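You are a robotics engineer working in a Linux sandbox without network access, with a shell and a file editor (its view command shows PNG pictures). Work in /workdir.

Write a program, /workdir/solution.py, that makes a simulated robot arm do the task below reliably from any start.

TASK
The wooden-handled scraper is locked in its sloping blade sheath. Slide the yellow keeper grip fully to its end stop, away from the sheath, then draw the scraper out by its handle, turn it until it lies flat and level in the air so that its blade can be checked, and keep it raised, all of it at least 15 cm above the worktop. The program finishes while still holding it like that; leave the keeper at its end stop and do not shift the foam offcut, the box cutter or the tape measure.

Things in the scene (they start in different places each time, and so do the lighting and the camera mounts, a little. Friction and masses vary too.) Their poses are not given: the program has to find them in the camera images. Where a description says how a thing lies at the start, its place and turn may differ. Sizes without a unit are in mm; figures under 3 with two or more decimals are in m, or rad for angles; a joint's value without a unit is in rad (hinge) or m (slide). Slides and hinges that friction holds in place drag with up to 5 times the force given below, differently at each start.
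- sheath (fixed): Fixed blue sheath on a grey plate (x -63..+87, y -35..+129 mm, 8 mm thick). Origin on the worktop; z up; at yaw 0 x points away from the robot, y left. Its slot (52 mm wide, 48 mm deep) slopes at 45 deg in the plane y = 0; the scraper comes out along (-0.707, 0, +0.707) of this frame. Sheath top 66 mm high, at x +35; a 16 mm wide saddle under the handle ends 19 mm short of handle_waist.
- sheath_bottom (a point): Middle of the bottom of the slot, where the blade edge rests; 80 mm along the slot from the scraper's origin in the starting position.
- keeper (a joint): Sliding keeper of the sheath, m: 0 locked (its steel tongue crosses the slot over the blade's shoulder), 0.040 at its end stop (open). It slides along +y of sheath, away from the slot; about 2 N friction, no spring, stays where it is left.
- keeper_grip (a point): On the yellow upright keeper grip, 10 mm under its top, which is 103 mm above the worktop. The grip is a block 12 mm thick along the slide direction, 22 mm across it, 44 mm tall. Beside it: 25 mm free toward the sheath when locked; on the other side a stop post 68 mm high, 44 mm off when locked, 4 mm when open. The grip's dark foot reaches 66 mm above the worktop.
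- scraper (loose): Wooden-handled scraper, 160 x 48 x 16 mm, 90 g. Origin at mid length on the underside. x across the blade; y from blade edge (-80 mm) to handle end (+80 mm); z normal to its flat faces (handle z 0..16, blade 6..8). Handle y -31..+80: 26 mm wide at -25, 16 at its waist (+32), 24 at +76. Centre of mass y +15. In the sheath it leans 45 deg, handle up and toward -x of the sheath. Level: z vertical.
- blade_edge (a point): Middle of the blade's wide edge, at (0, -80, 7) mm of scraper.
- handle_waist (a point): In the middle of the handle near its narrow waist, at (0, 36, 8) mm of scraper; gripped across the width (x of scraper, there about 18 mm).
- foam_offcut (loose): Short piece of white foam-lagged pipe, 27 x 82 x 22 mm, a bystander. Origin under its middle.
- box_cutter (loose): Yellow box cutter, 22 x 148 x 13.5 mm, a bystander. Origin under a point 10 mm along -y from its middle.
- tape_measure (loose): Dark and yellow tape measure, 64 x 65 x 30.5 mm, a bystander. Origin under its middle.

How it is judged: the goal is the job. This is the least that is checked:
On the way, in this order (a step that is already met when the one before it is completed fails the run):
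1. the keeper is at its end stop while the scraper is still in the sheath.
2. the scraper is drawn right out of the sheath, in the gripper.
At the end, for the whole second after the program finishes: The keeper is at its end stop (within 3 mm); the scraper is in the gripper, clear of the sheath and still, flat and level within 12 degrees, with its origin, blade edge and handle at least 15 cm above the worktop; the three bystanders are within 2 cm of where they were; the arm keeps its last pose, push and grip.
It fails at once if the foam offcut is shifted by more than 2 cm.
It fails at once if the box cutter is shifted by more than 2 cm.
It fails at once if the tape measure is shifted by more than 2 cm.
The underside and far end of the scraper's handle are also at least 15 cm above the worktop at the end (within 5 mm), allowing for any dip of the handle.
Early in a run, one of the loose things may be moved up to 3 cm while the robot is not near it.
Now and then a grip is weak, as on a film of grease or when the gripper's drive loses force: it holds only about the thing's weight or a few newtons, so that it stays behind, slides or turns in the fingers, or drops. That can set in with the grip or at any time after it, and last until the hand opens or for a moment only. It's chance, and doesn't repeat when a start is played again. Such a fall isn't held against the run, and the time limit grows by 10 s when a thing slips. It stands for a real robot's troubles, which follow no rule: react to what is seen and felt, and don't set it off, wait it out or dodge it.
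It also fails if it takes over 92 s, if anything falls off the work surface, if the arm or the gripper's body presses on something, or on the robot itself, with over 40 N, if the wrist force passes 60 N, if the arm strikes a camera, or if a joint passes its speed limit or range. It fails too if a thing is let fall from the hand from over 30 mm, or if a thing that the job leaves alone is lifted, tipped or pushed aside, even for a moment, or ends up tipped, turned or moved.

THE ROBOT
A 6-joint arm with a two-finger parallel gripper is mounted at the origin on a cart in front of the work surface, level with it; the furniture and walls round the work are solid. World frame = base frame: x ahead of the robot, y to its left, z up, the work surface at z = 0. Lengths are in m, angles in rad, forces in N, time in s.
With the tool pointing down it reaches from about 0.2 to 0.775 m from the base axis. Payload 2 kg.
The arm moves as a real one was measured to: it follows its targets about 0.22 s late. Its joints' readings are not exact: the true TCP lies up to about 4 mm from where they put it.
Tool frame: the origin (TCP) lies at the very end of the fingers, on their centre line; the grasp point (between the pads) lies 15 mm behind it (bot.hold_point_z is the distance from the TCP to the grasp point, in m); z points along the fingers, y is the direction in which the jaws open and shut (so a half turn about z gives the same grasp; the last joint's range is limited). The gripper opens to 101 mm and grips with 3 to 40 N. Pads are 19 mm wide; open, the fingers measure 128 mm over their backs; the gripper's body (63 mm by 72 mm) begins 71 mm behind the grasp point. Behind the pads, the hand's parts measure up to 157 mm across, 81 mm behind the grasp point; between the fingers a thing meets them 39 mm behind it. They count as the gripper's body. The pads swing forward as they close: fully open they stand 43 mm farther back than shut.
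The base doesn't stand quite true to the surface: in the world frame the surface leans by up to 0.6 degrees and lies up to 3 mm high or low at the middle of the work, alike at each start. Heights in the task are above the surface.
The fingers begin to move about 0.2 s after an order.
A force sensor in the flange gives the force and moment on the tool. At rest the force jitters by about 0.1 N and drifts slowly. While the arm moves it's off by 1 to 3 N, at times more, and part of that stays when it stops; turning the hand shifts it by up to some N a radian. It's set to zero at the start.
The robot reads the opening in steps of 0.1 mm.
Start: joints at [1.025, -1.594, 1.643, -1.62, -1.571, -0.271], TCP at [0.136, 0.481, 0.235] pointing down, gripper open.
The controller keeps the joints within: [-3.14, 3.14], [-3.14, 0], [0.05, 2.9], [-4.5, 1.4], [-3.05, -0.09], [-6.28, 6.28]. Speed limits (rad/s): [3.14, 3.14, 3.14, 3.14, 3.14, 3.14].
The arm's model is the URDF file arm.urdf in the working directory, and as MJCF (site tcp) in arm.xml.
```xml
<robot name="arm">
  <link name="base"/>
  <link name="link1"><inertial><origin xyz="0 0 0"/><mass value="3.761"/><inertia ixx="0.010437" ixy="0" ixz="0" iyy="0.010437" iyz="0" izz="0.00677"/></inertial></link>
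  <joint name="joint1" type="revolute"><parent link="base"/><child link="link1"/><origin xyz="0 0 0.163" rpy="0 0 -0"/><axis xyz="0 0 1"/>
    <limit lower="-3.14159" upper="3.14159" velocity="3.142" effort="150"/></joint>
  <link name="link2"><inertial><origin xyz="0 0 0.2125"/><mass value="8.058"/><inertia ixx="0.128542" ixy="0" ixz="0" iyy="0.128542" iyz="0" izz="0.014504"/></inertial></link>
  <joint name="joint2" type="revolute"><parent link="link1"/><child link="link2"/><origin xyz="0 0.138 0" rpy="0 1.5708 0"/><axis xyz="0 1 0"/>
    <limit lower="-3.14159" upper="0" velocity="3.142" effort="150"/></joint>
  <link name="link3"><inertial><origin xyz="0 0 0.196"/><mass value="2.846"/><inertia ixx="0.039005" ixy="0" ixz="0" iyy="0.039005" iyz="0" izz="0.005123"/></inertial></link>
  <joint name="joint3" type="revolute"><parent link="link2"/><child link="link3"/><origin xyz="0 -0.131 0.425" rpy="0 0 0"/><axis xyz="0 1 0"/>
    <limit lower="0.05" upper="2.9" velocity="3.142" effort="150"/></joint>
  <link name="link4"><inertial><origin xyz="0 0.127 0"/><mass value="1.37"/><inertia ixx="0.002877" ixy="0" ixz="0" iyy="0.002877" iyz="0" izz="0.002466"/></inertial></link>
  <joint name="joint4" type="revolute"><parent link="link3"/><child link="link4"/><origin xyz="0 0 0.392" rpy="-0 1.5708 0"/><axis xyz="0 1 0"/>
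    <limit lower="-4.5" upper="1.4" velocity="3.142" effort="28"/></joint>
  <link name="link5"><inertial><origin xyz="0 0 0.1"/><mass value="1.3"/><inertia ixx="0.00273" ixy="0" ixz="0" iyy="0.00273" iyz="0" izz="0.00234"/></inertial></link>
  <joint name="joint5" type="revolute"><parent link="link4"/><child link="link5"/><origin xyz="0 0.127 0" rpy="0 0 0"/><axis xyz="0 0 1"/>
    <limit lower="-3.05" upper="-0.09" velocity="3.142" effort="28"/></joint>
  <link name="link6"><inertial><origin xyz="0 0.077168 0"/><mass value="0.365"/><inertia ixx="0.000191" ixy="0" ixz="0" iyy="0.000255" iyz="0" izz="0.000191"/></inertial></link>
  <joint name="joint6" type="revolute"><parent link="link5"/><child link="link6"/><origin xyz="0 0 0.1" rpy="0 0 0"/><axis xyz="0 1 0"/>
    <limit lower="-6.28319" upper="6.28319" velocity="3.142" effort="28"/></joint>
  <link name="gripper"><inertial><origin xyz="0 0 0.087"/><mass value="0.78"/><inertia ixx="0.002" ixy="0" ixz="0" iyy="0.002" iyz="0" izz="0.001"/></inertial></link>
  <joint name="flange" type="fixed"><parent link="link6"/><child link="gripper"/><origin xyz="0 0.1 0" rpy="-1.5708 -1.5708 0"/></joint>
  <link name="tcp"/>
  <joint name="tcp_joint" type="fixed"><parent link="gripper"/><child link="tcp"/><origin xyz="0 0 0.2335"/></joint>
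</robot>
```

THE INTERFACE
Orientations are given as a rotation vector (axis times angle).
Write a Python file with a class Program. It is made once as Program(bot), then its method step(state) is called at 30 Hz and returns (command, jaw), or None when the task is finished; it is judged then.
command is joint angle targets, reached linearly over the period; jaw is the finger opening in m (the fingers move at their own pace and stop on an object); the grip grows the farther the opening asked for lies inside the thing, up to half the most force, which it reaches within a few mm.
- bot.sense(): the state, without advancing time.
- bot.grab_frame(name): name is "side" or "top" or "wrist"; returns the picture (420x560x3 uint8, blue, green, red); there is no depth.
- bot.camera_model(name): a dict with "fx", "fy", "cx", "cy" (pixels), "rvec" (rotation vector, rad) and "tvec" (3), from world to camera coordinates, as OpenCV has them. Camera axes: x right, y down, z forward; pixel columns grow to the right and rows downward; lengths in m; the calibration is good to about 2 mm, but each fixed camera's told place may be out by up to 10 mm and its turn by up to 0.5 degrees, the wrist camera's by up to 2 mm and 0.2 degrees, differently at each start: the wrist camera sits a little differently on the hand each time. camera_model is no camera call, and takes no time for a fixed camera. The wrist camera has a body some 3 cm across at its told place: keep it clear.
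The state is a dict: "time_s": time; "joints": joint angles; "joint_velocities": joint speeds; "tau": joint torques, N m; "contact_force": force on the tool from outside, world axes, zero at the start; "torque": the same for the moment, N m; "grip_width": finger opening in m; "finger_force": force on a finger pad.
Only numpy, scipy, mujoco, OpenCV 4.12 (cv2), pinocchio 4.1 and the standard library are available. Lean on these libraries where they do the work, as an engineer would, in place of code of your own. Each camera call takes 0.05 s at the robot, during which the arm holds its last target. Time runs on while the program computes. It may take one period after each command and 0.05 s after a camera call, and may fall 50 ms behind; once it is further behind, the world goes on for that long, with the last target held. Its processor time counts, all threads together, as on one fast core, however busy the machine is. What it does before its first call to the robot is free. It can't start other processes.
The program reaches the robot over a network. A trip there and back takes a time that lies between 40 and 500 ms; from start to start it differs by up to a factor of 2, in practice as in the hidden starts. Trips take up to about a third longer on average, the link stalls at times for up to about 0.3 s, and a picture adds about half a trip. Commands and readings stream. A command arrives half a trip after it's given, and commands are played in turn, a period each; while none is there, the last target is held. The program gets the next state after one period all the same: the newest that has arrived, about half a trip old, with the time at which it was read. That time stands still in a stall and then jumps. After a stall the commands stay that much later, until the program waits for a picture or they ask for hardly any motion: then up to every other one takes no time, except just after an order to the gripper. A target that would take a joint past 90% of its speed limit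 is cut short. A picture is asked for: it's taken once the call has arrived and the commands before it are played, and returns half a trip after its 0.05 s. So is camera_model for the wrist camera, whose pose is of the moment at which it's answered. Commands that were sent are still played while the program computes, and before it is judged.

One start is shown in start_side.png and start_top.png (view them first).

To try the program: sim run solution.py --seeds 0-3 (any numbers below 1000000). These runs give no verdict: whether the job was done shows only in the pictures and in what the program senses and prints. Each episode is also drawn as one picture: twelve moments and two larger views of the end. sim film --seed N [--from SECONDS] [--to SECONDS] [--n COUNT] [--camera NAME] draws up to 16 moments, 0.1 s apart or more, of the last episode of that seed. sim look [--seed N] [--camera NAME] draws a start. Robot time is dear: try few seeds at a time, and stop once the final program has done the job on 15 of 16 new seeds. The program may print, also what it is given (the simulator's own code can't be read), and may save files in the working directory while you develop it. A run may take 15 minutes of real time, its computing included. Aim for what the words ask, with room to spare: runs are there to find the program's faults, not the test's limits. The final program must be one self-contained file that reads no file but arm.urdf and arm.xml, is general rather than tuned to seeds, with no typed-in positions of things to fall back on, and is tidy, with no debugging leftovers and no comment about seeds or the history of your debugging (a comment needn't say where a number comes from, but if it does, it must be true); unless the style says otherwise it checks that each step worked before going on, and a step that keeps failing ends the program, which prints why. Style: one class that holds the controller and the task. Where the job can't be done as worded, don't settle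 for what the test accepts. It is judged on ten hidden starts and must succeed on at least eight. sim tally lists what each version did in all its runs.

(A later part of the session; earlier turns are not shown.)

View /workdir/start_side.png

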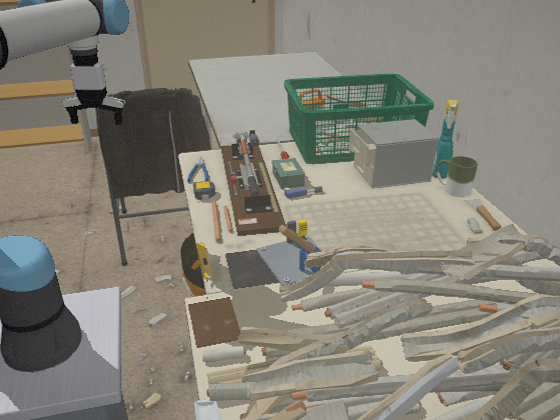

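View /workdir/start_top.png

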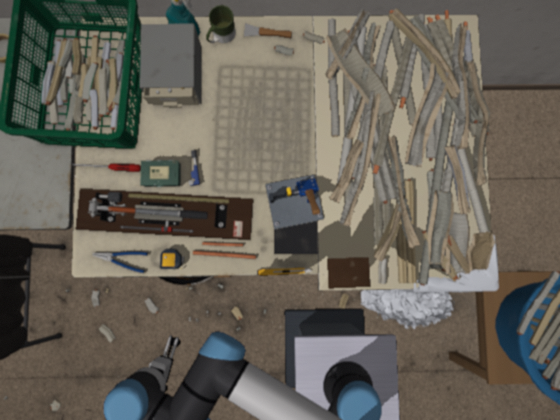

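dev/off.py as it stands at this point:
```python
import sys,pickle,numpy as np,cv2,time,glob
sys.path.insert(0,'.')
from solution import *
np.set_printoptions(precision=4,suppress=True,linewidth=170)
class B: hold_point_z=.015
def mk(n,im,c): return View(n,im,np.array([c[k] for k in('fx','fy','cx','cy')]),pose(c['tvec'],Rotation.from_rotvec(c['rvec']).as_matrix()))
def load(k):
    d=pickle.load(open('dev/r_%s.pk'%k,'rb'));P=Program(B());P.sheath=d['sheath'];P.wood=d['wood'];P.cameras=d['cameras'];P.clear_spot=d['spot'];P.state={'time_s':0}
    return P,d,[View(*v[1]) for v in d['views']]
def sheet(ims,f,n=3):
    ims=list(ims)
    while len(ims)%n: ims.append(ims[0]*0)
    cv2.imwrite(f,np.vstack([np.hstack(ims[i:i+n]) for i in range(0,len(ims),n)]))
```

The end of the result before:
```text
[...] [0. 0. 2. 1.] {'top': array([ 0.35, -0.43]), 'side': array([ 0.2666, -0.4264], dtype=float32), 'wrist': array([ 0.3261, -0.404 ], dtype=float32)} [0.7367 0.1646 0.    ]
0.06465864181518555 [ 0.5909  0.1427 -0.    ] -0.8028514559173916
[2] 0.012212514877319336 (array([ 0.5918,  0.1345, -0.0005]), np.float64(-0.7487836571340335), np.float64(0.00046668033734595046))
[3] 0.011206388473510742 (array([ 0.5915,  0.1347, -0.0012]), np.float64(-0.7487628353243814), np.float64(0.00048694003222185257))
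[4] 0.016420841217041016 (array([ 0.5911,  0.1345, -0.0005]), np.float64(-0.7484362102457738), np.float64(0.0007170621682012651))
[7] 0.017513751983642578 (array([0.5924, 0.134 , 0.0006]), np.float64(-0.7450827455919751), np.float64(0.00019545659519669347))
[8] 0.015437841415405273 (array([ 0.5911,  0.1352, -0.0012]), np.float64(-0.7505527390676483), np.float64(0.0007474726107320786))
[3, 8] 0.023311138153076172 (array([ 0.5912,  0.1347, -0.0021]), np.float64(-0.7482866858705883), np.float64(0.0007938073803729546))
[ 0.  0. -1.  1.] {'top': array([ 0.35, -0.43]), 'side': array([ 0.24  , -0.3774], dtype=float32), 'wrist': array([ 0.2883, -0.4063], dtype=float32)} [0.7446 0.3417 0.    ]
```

```bash
cd /workdir; cat > dev/go.sh <<'E'
cd /workdir; cat solution.py dev/tail.py $2 > dev/run.py; sim run dev/run.py --seeds $1
E
bash dev/go.sh 0-1
```

```text
seed 0: ran (31.26 s, 0.09 s of it while the program computed)
  peaks (forces smoothed over 0.04 s; joint_speed as a share of its limit): {'wrist_N': 23.59, 'joint_speed': 0.34}
  printed:
     17.8 s  keeper at 39.0 mm
     22.3 s  gripped 0.017928 17.165383465908235
     28.2 s  done: the keeper is at its stop and the scraper is held level
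    log 23445 sheath [ 0.5914  0.1349 -0.0016] -0.747 spot [0.745 0.342 0.   ]
seed 1: ran (31.85 s, 0.1 s of it while the program computed)
  peaks (forces smoothed over 0.04 s; joint_speed as a share of its limit): {'wrist_N': 23.74, 'joint_speed': 0.46}
  printed:
     17.9 s  keeper at 40.0 mm
     22.7 s  gripped 0.018036 17.14152980286599
     28.5 s  done: the keeper is at its stop and the scraper is held level
    log 23130 sheath [ 0.5184  0.1417 -0.0014] -0.02 spot [0.74  0.168 0.   ]
seed 0 drawn, picture: /workdir/pics/film_8_0.png
seed 1 drawn, picture: /workdir/pics/film_8_1.png
2 run
```

```bash
cd /workdir; cat > dev/trace.py <<'E'
from off import *
P,d,V=load(sys.argv[1]);a,b,n=map(float,sys.argv[2:5]);Si=np.linalg.inv(P.sheath)
for i,(st,q,j) in enumerate(d['log']):
    if a<=st['time_s']<=b and i%int(n)==0:
        print('%.2f'%st['time_s'],((Si@P.forward(q))[:3,3]*1e3).round(1),((Si@P.forward(st['joints']))[:3,3]*1e3).round(1),(Si[:3,:3]@st['contact_force']).round(1),'%.3f %.1f %.1f'%(j,st['grip_width']*1e3,st['finger_force']))
E
python dev/trace.py 23445 9 28 5; cat > dev/views.py <<'E'
from off import *
P,d,V=load(sys.argv[1]); print([(round(v[0],1),v[1][0]) for v in d['views']]);sheet([v.image for v in V[int(sys.argv[2]):]],'dev/v.png',4)
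E
python dev/views.py 23445 2
```

View /workdir/dev/v.png

View /workdir/pics/film_8_1.png

```text
9.12 [35.5 63.9 93. ] [ 35.6  63.9 125.9] [10.4 -5.2  0.9] 0.032 32.0 0.0
9.28 [35.5 63.9 93. ] [ 35.6  63.9 113.7] [10.8 -5.3  0.5] 0.032 32.0 0.0
9.45 [35.5 63.9 93. ] [ 35.5  63.9 101.4] [10.4 -5.4  0.1] 0.032 32.0 0.0
9.61 [35.5 63.9 93. ] [35.5 63.8 95.3] [10.8 -5.5  0.4] 0.032 32.0 0.0
9.80 [35.5 63.9 93. ] [35.5 63.8 93.4] [10.7 -5.6  0.2] 0.032 32.0 0.0
9.97 [35.5 63.9 93. ] [35.5 63.8 93.1] [10.8 -6.   0.4] 0.000 32.0 0.0
10.12 [35.5 63.9 93. ] [35.5 63.9 93. ] [10.7 -5.6  0.5] 0.000 32.0 0.0
10.28 [35.5 63.9 93. ] [35.5 63.9 93. ] [10.9 -5.8  0.7] 0.000 32.0 0.0
10.45 [35.5 63.9 93. ] [35.5 63.9 93. ] [10.8 -5.7  0.4] 0.000 28.0 0.0
10.62 [35.5 63.9 93. ] [35.5 64.  93.2] [10.4 -4.6  2.2] 0.000 11.4 18.6
10.78 [35.5 66.2 93. ] [35.5 64.  93.2] [10.6 -4.7  2.1] 0.000 11.4 18.5
10.96 [35.5 72.6 93. ] [35.5 64.  93.2] [10.5 -4.6  1.9] 0.000 11.4 18.5
11.13 [35.5 81.4 93. ] [35.5 64.1 93.2] [10.4 -5.8  2.3] 0.000 11.4 18.7
11.29 [35.5 90.2 93. ] [35.4 65.2 93.1] [  8.1 -10.9   3.6] 0.000 11.4 19.0
11.44 [35.5 96.6 93. ] [35.4 69.1 93.1] [  8.4 -10.7   2.8] 0.000 11.4 19.0
11.62 [35.5 99.  93. ] [35.4 76.7 93.1] [  7.9 -10.8   3.3] 0.000 11.4 19.0
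11.79 [35.5 99.3 93. ] [35.4 85.6 93.1] [  8.4 -10.2   2.5] 0.000 11.4 19.0
11.97 [35.5 99.7 93. ] [35.4 93.1 93. ] [  8.4 -10.    2.5] 0.000 11.4 19.0
12.12 [ 35.5 100.   93. ] [35.4 96.8 93. ] [ 8.6 -9.9  2.9] 0.000 11.4 19.0
12.28 [ 35.5 100.3  93. ] [35.4 98.4 93. ] [  8.1 -10.2   2.6] 0.000 11.4 19.0
12.46 [ 35.5 100.7  93. ] [35.4 99.  93. ] [  8.  -10.2   2.6] 0.000 11.4 19.0
12.62 [ 35.5 101.   93. ] [35.4 99.4 93. ] [ 8.5 -9.9  2.8] 0.000 11.4 19.0
12.78 [ 35.5 101.3  93. ] [35.4 99.7 93. ] [ 8.4 -9.8  2.8] 0.000 11.4 19.0
12.97 [ 35.5 101.7  93. ] [ 35.4 100.1  93. ] [  8.8 -10.1   2.9] 0.000 11.4 19.0
13.13 [ 35.5 102.   93. ] [ 35.4 100.5  93. ] [ 8.6 -9.9  3. ] 0.000 11.4 19.0
13.30 [ 35.5 102.3  93. ] [ 35.4 100.8  93. ] [  8.9 -10.4   2.3] 0.000 11.4 19.0
13.46 [ 35.5 102.7  93. ] [ 35.4 101.1  93. ] [  8.2 -10.4   2.7] 0.000 11.4 19.0
13.63 [ 35.5 103.   93. ] [ 35.4 101.5  93. ] [  8.5 -10.5   2.7] 0.000 11.4 19.0
13.79 [ 35.5 103.3  93. ] [ 35.4 101.8  93. ] [  8.6 -10.4   2.5] 0.000 11.4 19.0
13.97 [ 35.5 103.7  93. ] [ 35.4 102.1  93. ] [  8.2 -10.5   2.8] 0.000 11.4 19.0
14.13 [ 35.5 104.   93. ] [ 35.4 102.5  93. ] [  8.3 -10.1   2.6] 0.000 11.4 19.0
14.30 [ 35.5 104.3  93. ] [ 35.4 102.8  93. ] [  8.2 -10.2   2.7] 0.000 11.4 19.0
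14.47 [ 35.5 104.7  93. ] [ 35.4 102.9  93. ] [  8.1 -12.6   3.6] 0.000 11.4 19.1
14.62 [ 35.5 105.   93. ] [ 35.4 103.   93. ] [  7.6 -15.1   4.3] 0.000 11.4 19.3
14.78 [ 35.5 105.3  93. ] [ 35.5 103.1  93. ] [  7.1 -17.    5.1] 0.000 11.4 19.4
14.97 [ 35.5 105.7  93. ] [ 35.5 103.2  92.9] [  6.4 -20.    6.5] 0.000 11.4 19.6
15.12 [ 35.5 105.   93. ] [ 35.5 103.3  92.9] [  5.7 -22.4   7.4] 0.000 11.4 19.8
15.30 [ 35.5 104.7  93. ] [ 35.5 103.4  92.9] [  5.5 -25.    8.3] 0.032 11.4 19.9
15.46 [ 35.5 104.7  93. ] [ 35.5 103.5  92.9] [  4.9 -27.    9.4] 0.032 11.4 20.1
15.62 [ 35.5 104.7  93. ] [ 35.6 103.3  92.9] [  5.9 -24.4   7.9] 0.032 11.4 19.8
15.78 [ 35.5 104.7  93. ] [ 35.5 103.5  92.9] [ 9.8 -6.7 -1.9] 0.032 13.6 0.6
15.93 [ 35.5 104.7  93. ] [ 35.5 104.8  93. ] [ 9.9 -6.  -0.3] 0.032 31.0 0.0
16.12 [ 35.5 104.7 108. ] [ 35.5 104.7  93. ] [10.1 -5.8 -0.4] 0.032 32.0 0.0
16.28 [ 35.5 104.7 144.2] [ 35.5 104.7  93. ] [ 9.7 -6.  -0.4] 0.032 32.0 0.0
16.40 [ 32.5 100.4 155.1] [ 35.5 104.7  93. ] [ 9.9 -6.1 -0.3] 0.060 32.0 0.0
16.63 [  6.9  64.  173.1] [ 35.4 104.6 104. ] [10.  -5.1 -1.7] 0.060 32.0 0.0
16.80 [-10.  40. 185.] [ 35.7 104.9 126.8] [10.6 -5.  -0.6] 0.060 32.0 0.0
16.97 [-10.  40. 185.] [ 34.6 103.3 146. ] [11.  -5.  -0.4] 0.060 32.0 0.0
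17.13 [-10.  40. 185.] [ 21.4  84.3 161.4] [10.8 -4.4  0.7] 0.060 47.6 0.0
17.30 [-10.  40. 185.] [  1.8  56.5 177.6] [ 9.3 -6.1  0.2] 0.060 59.9 0.0
17.47 [-10.  40. 185.] [ -7.   44.3 183.5] [10.9 -6.  -0.5] 0.060 59.9 0.0
17.62 [-10.  40. 185.] [ -9.2  41.1 184.7] [10.3 -5.3 -1.2] 0.060 59.9 0.0
17.79 [-10.  40. 185.] [ -9.8  40.2 184.9] [10.1 -5.1 -0.7] 0.060 59.9 0.0
18.42 [ -6.7  25.2 174.9] [-10.  40. 185.] [10.3 -4.9 -0.7] 0.045 59.9 0.0
18.61 [ -1.8   2.7 159.7] [-10.  40. 185.] [10.3 -5.2 -0.4] 0.045 59.9 0.0
18.77 [ -1.2   0.  157.9] [-10.   39.5 184.7] [ 9.8 -4.4 -0.1] 0.045 59.9 0.0
18.92 [ -1.2   0.  157.9] [ -8.8  32.3 179.4] [ 9.4 -3.9  0.3] 0.045 47.6 0.0
19.11 [ -1.2   0.  157.9] [ -3.6  11.5 164.3] [10.7 -5.6 -2.1] 0.045 45.0 0.0
19.27 [ -1.2   0.  157.9] [ -1.5   2.8 159.1] [10.  -5.3 -2.6] 0.045 45.0 0.0
19.44 [ -1.2   0.  157.9] [ -1.2   0.6 158.1] [ 9.8 -5.  -2.7] 0.045 45.0 0.0
19.61 [ -1.2   0.  157.9] [ -1.2   0.1 157.9] [ 9.8 -4.2 -2.3] 0.045 45.0 0.0
19.77 [ -1.4   0.  157.2] [ -1.2   0.  157.9] [ 9.8 -4.3 -2. ] 0.045 45.0 0.0
19.93 [ -4.1  -0.  149.8] [ -1.2   0.  157.9] [ 9.9 -4.4 -1.9] 0.045 45.0 0.0
20.08 [ -8.9  -0.  136.5] [ -1.2   0.  157.9] [ 9.6 -4.5 -2. ] 0.045 45.0 0.0
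20.26 [-14.2  -0.  121.7] [ -1.4   0.1 157.2] [10.  -4.6 -2.1] 0.045 45.0 0.0
20.43 [-18.3  -0.  110.4] [ -3.3   0.1 151.7] [10.5 -5.  -2. ] 0.045 45.0 0.0
20.60 [-19.8  -0.  106.1] [ -7.2   0.1 140.8] [10.3 -4.9 -1.9] 0.045 45.0 0.0
20.77 [-19.8  -0.  106.1] [-12.3   0.1 126.6] [ 9.7 -5.6 -2.2] 0.045 45.0 0.0
20.90 [-19.8  -0.  106.1] [-15.7   0.  117.4] [ 9.7 -5.5 -3.1] 0.045 45.0 0.0
21.11 [-19.8  -0.  106.1] [-18.9   0.  108.6] [10.1 -5.2 -1.9] 0.045 45.0 0.0
21.23 [-19.8  -0.  106.1] [-19.5  -0.  106.9] [10.1 -5.1 -1.7] 0.045 45.0 0.0
21.42 [-19.8  -0.  106.1] [-19.7  -0.  106.3] [ 9.5 -5.1 -1.7] 0.000 45.0 0.0
21.61 [-19.8  -0.  106.1] [-19.8   0.  106.1] [ 9.5 -5.1 -2.1] 0.000 45.0 0.0
21.77 [-19.8  -0.  106.1] [-19.8   0.  106.1] [ 9.7 -5.  -2. ] 0.000 45.0 0.0
21.94 [-19.8  -0.  106.1] [-19.8   0.  106.1] [ 9.5 -4.9 -2. ] 0.000 45.0 0.0
22.11 [-19.8  -0.  106.1] [-19.8  -0.  106.1] [ 9.6 -4.9 -2.1] 0.000 28.3 0.0
22.27 [-19.8  -0.  106.1] [-19.8   0.  106.2] [ 9.1 -5.  -1.3] 0.000 17.9 17.2
22.95 [-24.   -0.  110.3] [-19.8   0.  106.2] [ 9.2 -4.8 -1.2] 0.000 17.9 17.2
23.11 [-33.3  -0.  119.6] [-19.8   0.  106.2] [ 9.2 -4.8 -1.2] 0.000 17.9 17.2
23.28 [-40.3  -0.  126.6] [-20.   -0.  106.3] [10.3 -5.1 -2.7] 0.000 17.9 17.3
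23.44 [-41.   -0.  127.3] [-23.   -0.1 109.2] [10.3 -5.1 -3.3] 0.000 17.9 17.3
23.62 [-41.   -0.  127.3] [-30.6  -0.  116.9] [10.3 -5.7 -3.9] 0.000 17.9 17.3
23.78 [-41.   -0.  127.3] [-37.3   0.1 123.7] [10.3 -4.8 -3. ] 0.000 17.9 17.3
23.94 [-41.   -0.  127.3] [-40.    0.  126.4] [10.2 -4.7 -3.4] 0.000 17.9 17.3
24.06 [-41.   -0.  127.3] [-40.6  -0.  127. ] [10.4 -5.2 -4.2] 0.000 17.9 17.3
24.06 [-41.   -0.  127.3] [-40.6  -0.  127. ] [10.4 -5.2 -4.2] 0.000 17.9 17.3
24.97 [-46.7  -0.  133. ] [-41.   -0.  127.3] [10.6 -5.1 -3.5] 0.000 17.9 17.3
25.15 [-60.5  -0.  146.8] [-41.   -0.  127.3] [10.8 -5.2 -3.8] 0.000 17.9 17.3
25.31 [-74.2  -0.  160.5] [-41.3  -0.1 127.5] [10.7 -5.1 -3.4] 0.000 17.9 17.3
25.46 [-79.9  -0.  166.2] [-45.   -0.1 131.2] [10.2 -5.5 -4.1] 0.000 17.9 17.3
25.65 [-79.9  -0.  194.1] [-57.    0.  143.3] [10.3 -5.3 -3.8] 0.000 17.9 17.4
25.79 [-79.9  -0.  236.5] [-67.7   0.1 154. ] [ 9.8 -5.4 -3.6] 0.000 17.9 17.4
25.98 [-79.5   4.2 241.6] [-76.9   0.  164. ] [ 9.5 -5.3 -3.4] 0.000 17.9 17.4
26.12 [-76.8  28.6 241.6] [-79.   -0.  178.2] [10.4 -5.6 -4.6] 0.000 17.9 17.4
26.31 [-72.2  70.2 241.6] [-79.1   0.6 217.2] [10.1 -5.5 -2.7] 0.000 17.9 17.4
26.44 [-66.7 120.8 241.6] [-79.1   1.9 233.1] [10.4 -6.  -2.9] 0.000 17.9 17.4
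26.65 [-61.2 170.5 241.6] [-77.   20.4 239.7] [ 9.7 -5.5 -2.5] 0.000 17.9 17.4
26.81 [-57.  209.2 241.6] [-72.9  51.8 240. ] [ 9.7 -5.8 -2.6] 0.000 17.9 17.4
26.92 [-54.7 229.4 241.6] [-69.3  80.  239.7] [ 9.6 -3.9 -1.9] 0.000 17.9 17.4
27.14 [-54.5 231.3 241.6] [-61.7 145.8 239.3] [ 9.8 -2.2  0.2] 0.000 17.9 17.4
27.31 [-54.5 231.3 241.6] [-59.3 180.9 240. ] [ 8.8 -1.1 -0.1] 0.000 17.9 17.4
27.45 [-54.5 231.3 241.6] [-57.8 196.6 241. ] [ 8.6 -1.8  1.9] 0.000 17.9 17.4
27.62 [-54.5 231.3 241.6] [-55.7 217.9 241. ] [ 7.9 -1.5  1.9] 0.000 17.9 17.4
27.80 [-54.5 231.3 241.6] [-55.  228.  241.1] [ 7.6 -1.4  2.2] 0.000 17.9 17.4
27.96 [-54.5 231.3 241.6] [-54.7 230.4 241.3] [ 7.6 -1.7  1.9] 0.000 17.9 17.4
[(0.0, 'top'), (0.0, 'side'), (4.4, 'wrist'), (6.4, 'wrist'), (17.8, 'wrist'), (22.3, 'wrist'), (24.3, 'wrist'), (28.2, 'wrist'), (28.2, 'side'), (28.2, 'top')]
```

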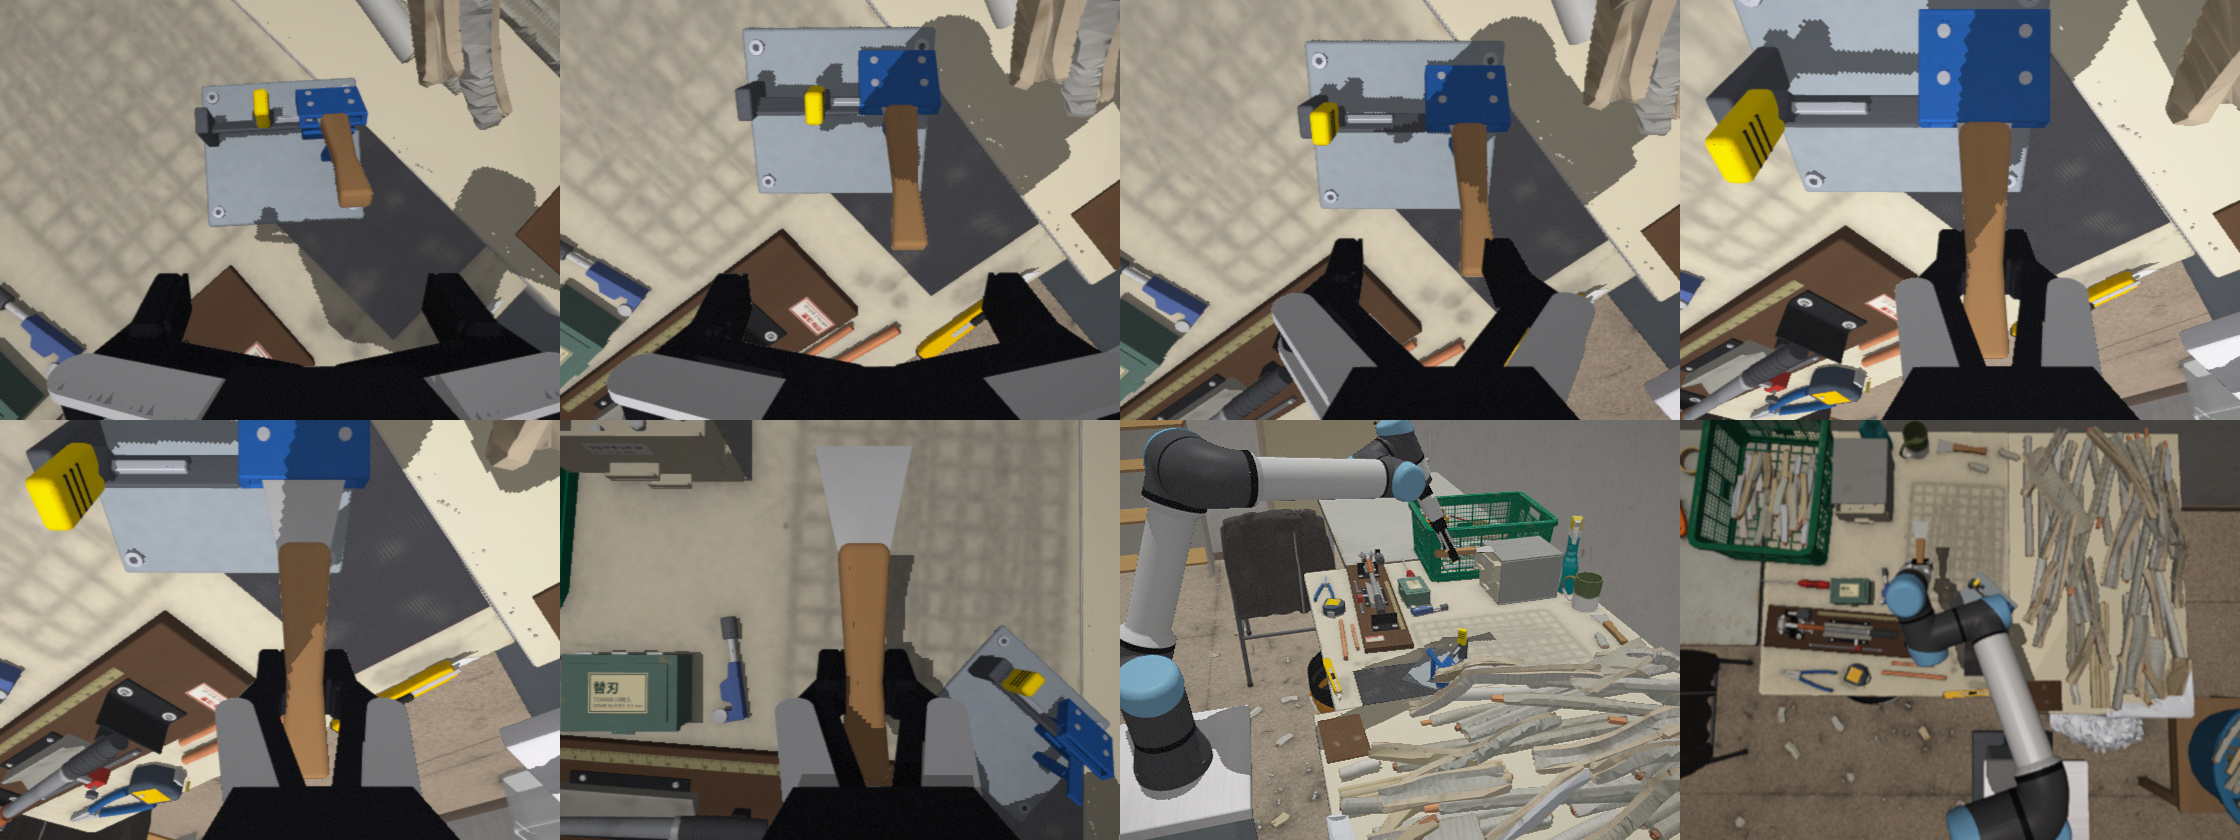

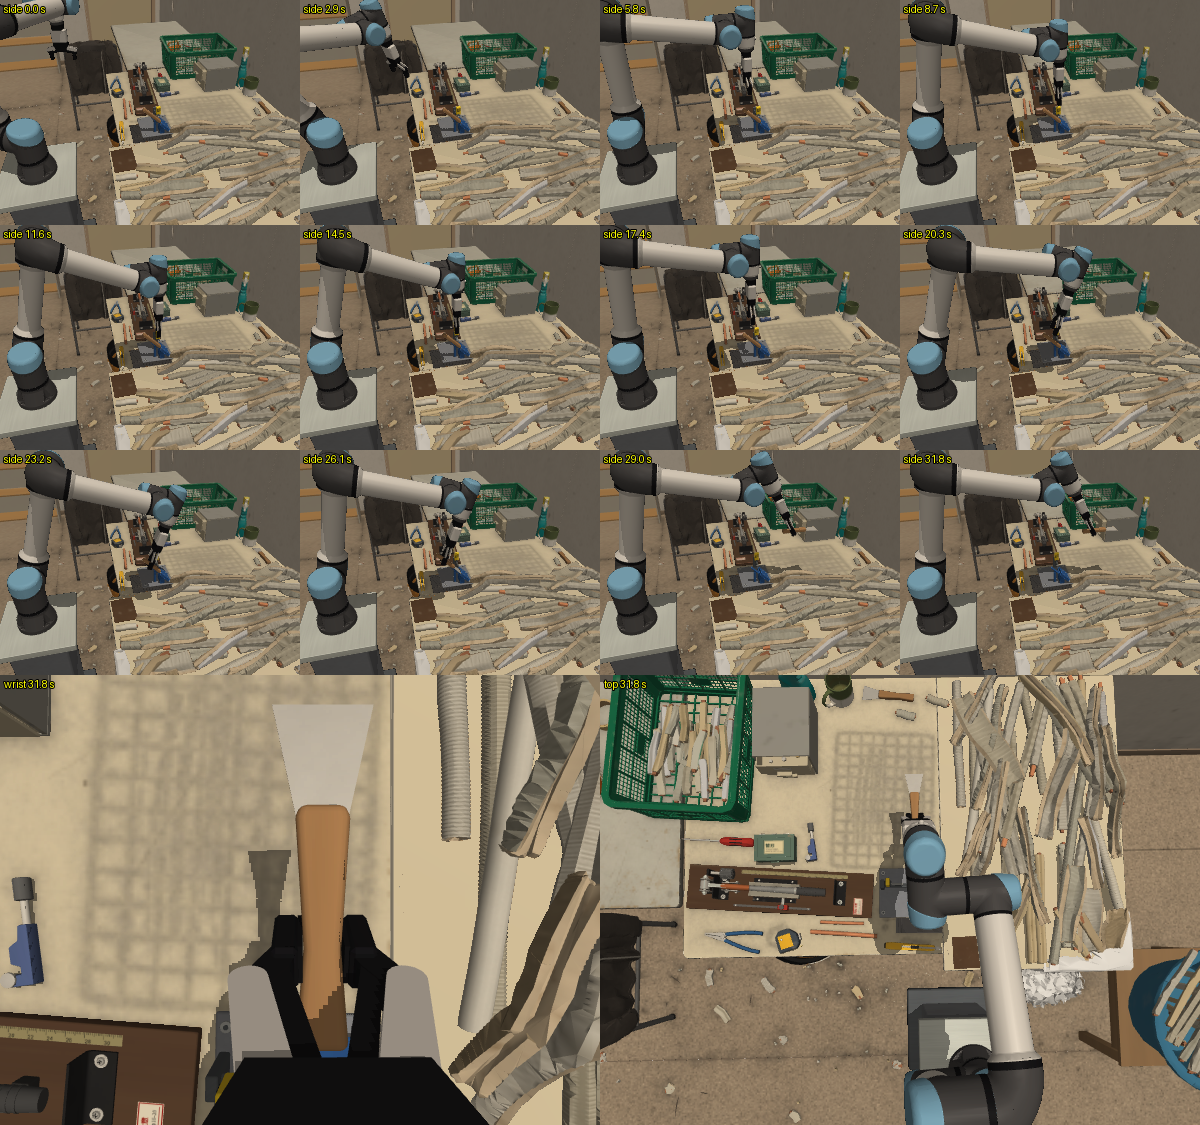

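```bash
cd /workdir; cat > dev/t2.py <<'E'
from off import *
data=[];ims=[]
for k in ('23445','23130'):
    P,d,V=load(k);S=seated_scraper(P.sheath)
    for i in (2,3,4,5):
        v=V[i];m=touching(P.wood_mask(v),silhouette(v,handle_parts(S)));data.append((len(data)//4,v,S,outline(m)))
    for i in (5,7,8):
        im=V[i].image.copy();m=P.wood_mask(V[i]);im[m>0]=(0,0,255);ims.append(im)
sheet(ims,'dev/v.png')
def H(x):
    y0,y1,y2,w0,w1,w2,c,r,h=x[:9]
    return [np.array([(i*(w-a),y,.008+j*(hh-b)) for y,w,hh in s for i in(-1,1) for j in(-1,1) for a,b in((0,c),(c,0))]) for s in (((y0,w0-r,h-r),(y0+r*1.5,w0,h),(y1,w1,h)),((y1,w1,h),(y2-r*1.5,w2,h),(y2,w2-r,h-r)))]
x0=np.r_[-.031,.032,.080,.013,.008,.012,.0035,.0025,.008,np.zeros(8)]
def e(x): return np.concatenate([outline_error(v,[apply(S@pose(x[9+4*n:12+4*n],turn('z',x[12+4*n])),p) for p in H(x)],pts) for n,v,S,pts in data]+[x[9:]*300])
r=least_squares(e,x0,loss='cauchy',x_scale=.001);print(r.x*1e3,np.median(abs(r.fun)),np.median(abs(e(x0))))
E
python dev/t2.py
```

View /workdir/dev/v.png

```text
[-26.8712  35.6468  82.1393  11.0361   7.5791  11.0094   2.0384   1.2404   6.7196  -0.159   -0.0654   4.4325  -1.5692  -0.4194   0.0677   4.8257  -4.9667] 0.38606640773781464 1.9742330099693106
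```

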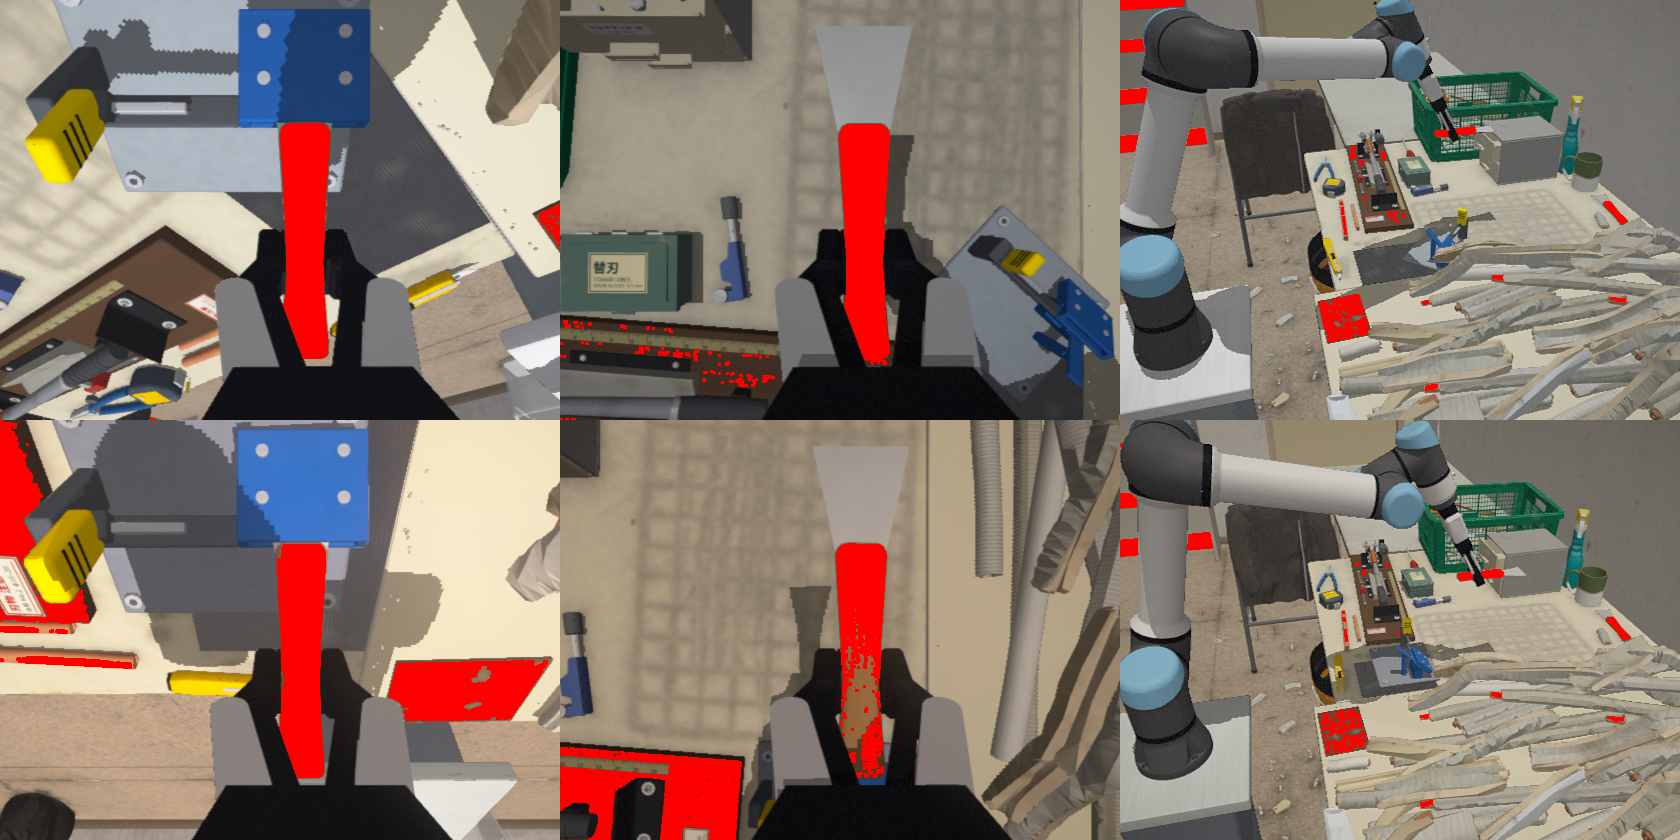

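```bash
cd /workdir; cat > dev/t3.py <<'E'
from off import *
data=[]
def stat(v,S,tag):
    ins=cv2.erode(silhouette(v,handle_parts(S)),np.ones((7,7) if v.name=='wrist' else (3,3),np.uint8))&(v.image[...,2]>45)
    c=chroma(v)[ins>0];out=[tag,np.percentile(c,[10,50,90],axis=0).T.round(2).ravel(),np.percentile(v.image[ins>0][:,2],[10,90])]
    for nm,p in (('board',(.50,.33,.02)),('patch',(.36,.02,0)),('table',(.68,.3,0))):
        u=project(v,np.array(p)).round().astype(int)
        if 5<u[0]<555 and 5<u[1]<415: out+=[nm,np.median(chroma(v)[u[1]-3:u[1]+4,u[0]-3:u[0]+4],axis=(0,1)).round(2),v.image[u[1],u[0],2]]
    print(*out)
for n,k in enumerate(('23445','23130')):
    P,d,V=load(k);S=seated_scraper(P.sheath)
    W=[mk(*s[:3]) for s in pickle.load(open('dev/p1_%s.pk'%k,'rb'))['shots']]
    for i in (1,2,3,4,5): stat(V[i],S,i)
    Sh=d['views'][7][2]@np.linalg.inv(d['views'][5][2])@S
    for i in (7,8): stat(V[i],Sh,i)
    for v in V[2:6]+W[2:]:
        sh=P.fit_sheath([v]); Sv=S
        if sh: Sv=seated_scraper(P.sheath)
        m=touching(P.wood_mask(v),silhouette(v,handle_parts(S)));data.append((n,v,Sv,outline(m)))
def H(x):
    y1,w0,w1,w2,c,r,h=x[:7];y0,y2=-.031,.08
    return [np.array([(i*(w-a),y,.008+j*(hh-b)) for y,w,hh in s for i in(-1,1) for j in(-1,1) for a,b in((0,c),(c,0))]) for s in (((y0,w0-r,h-r),(y0+r*1.5,w0,h),(y1,w1,h)),((y1,w1,h),(y2-r*1.5,w2,h),(y2,w2-r,h-r)))]
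x0=np.r_[.032,.013,.008,.012,.0035,.0025,.008,np.zeros(10)]
def e(x): return np.concatenate([outline_error(v,[apply(S@pose(x[7+5*n:10+5*n],turn('zx',x[10+5*n:12+5*n])),p) for p in H(x)],pts) for n,v,S,pts in data])
r=least_squares(e,x0,loss='cauchy',x_scale=.001);print(r.x*1e3,np.median(abs(r.fun)),np.median(abs(e(x0))))
E
python dev/t3.py
```

```text
1 [ 0.17  0.24  0.25 -0.4  -0.37 -0.25] [ 99. 149.] board [ 0.12 -0.08] 194 patch [ 0.25 -0.3 ] 98 table [ 0.03 -0.1 ] 175
2 [ 0.28  0.29  0.3  -0.43 -0.41 -0.4 ] [112. 144.] board [-0.05  0.14] 14 table [ 0.05 -0.11] 153
3 [ 0.27  0.29  0.29 -0.42 -0.4  -0.37] [ 87. 146.] board [ 0.03 -0.06] 192 patch [ 0.29 -0.28] 88 table [ 0.05 -0.1 ] 170
4 [ 0.27  0.28  0.29 -0.42 -0.4  -0.37] [ 89. 148.] board [-0.01  0.19] 17 table [ 0.05 -0.11] 174
5 [ 0.27  0.28  0.29 -0.41 -0.38 -0.36] [106. 172.] board [ 0.02 -0.05] 228 table [ 0.06 -4.79] 252
7 [ 0.29  0.3   0.31 -0.44 -0.43 -0.39] [ 67. 139.] table [0.06 0.05] 9
8 [ 0.14  0.23  0.25 -0.39 -0.36 -0.27] [ 98.6 176. ] board [ 0.12 -0.08] 196 patch [ 0.25 -0.29] 104 table [ 0.04 -0.11] 100
1 [ 0.23  0.27  0.28 -0.45 -0.43 -0.3 ] [114.  161.7] board [ 0.27 -0.24] 176 patch [ 0.29 -0.33] 97 table [ 0.05 -0.14] 180
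2 [ 0.27  0.32  0.33 -0.42 -0.39 -0.27] [ 99. 168.] board [ 0.07 -0.12] 195 patch [ 0.12 -0.15] 51 table [ 0.1  -0.17] 186
3 [ 0.29  0.32  0.33 -0.43 -0.39 -0.35] [121. 189.] board [ 0.05 -0.11] 201 patch [ 0.28 -0.29] 118
4 [ 0.27  0.32  0.33 -0.45 -0.4  -0.28] [100. 199.] board [ 0.05 -0.1 ] 223 patch [ 0.3  -0.28] 120
5 [ 0.31  0.33  0.34 -0.45 -0.42 -0.35] [128. 200.] board [ 0.05 -0.11] 215 patch [ 0.31 -0.3 ] 127
7 [ 0.32  0.34  0.36 -0.51 -0.48 -0.42] [ 81. 152.] table [ 0.1  -0.17] 150
8 [ 0.21  0.26  0.28 -0.45 -0.42 -0.33] [101. 180.] board [ 0.15 -0.12] 199 patch [ 0.29 -0.33] 104 table [ 0.05 -0.14] 181
[ 34.3095  10.884    7.5787  11.0621  -0.0006   2.5212   4.7695   0.2344   3.4848   7.1128  -1.0115 -11.7274  -0.0824   3.321    6.5603  -0.2926 -19.9505] 0.5349788442049999 2.0876314787167303
```

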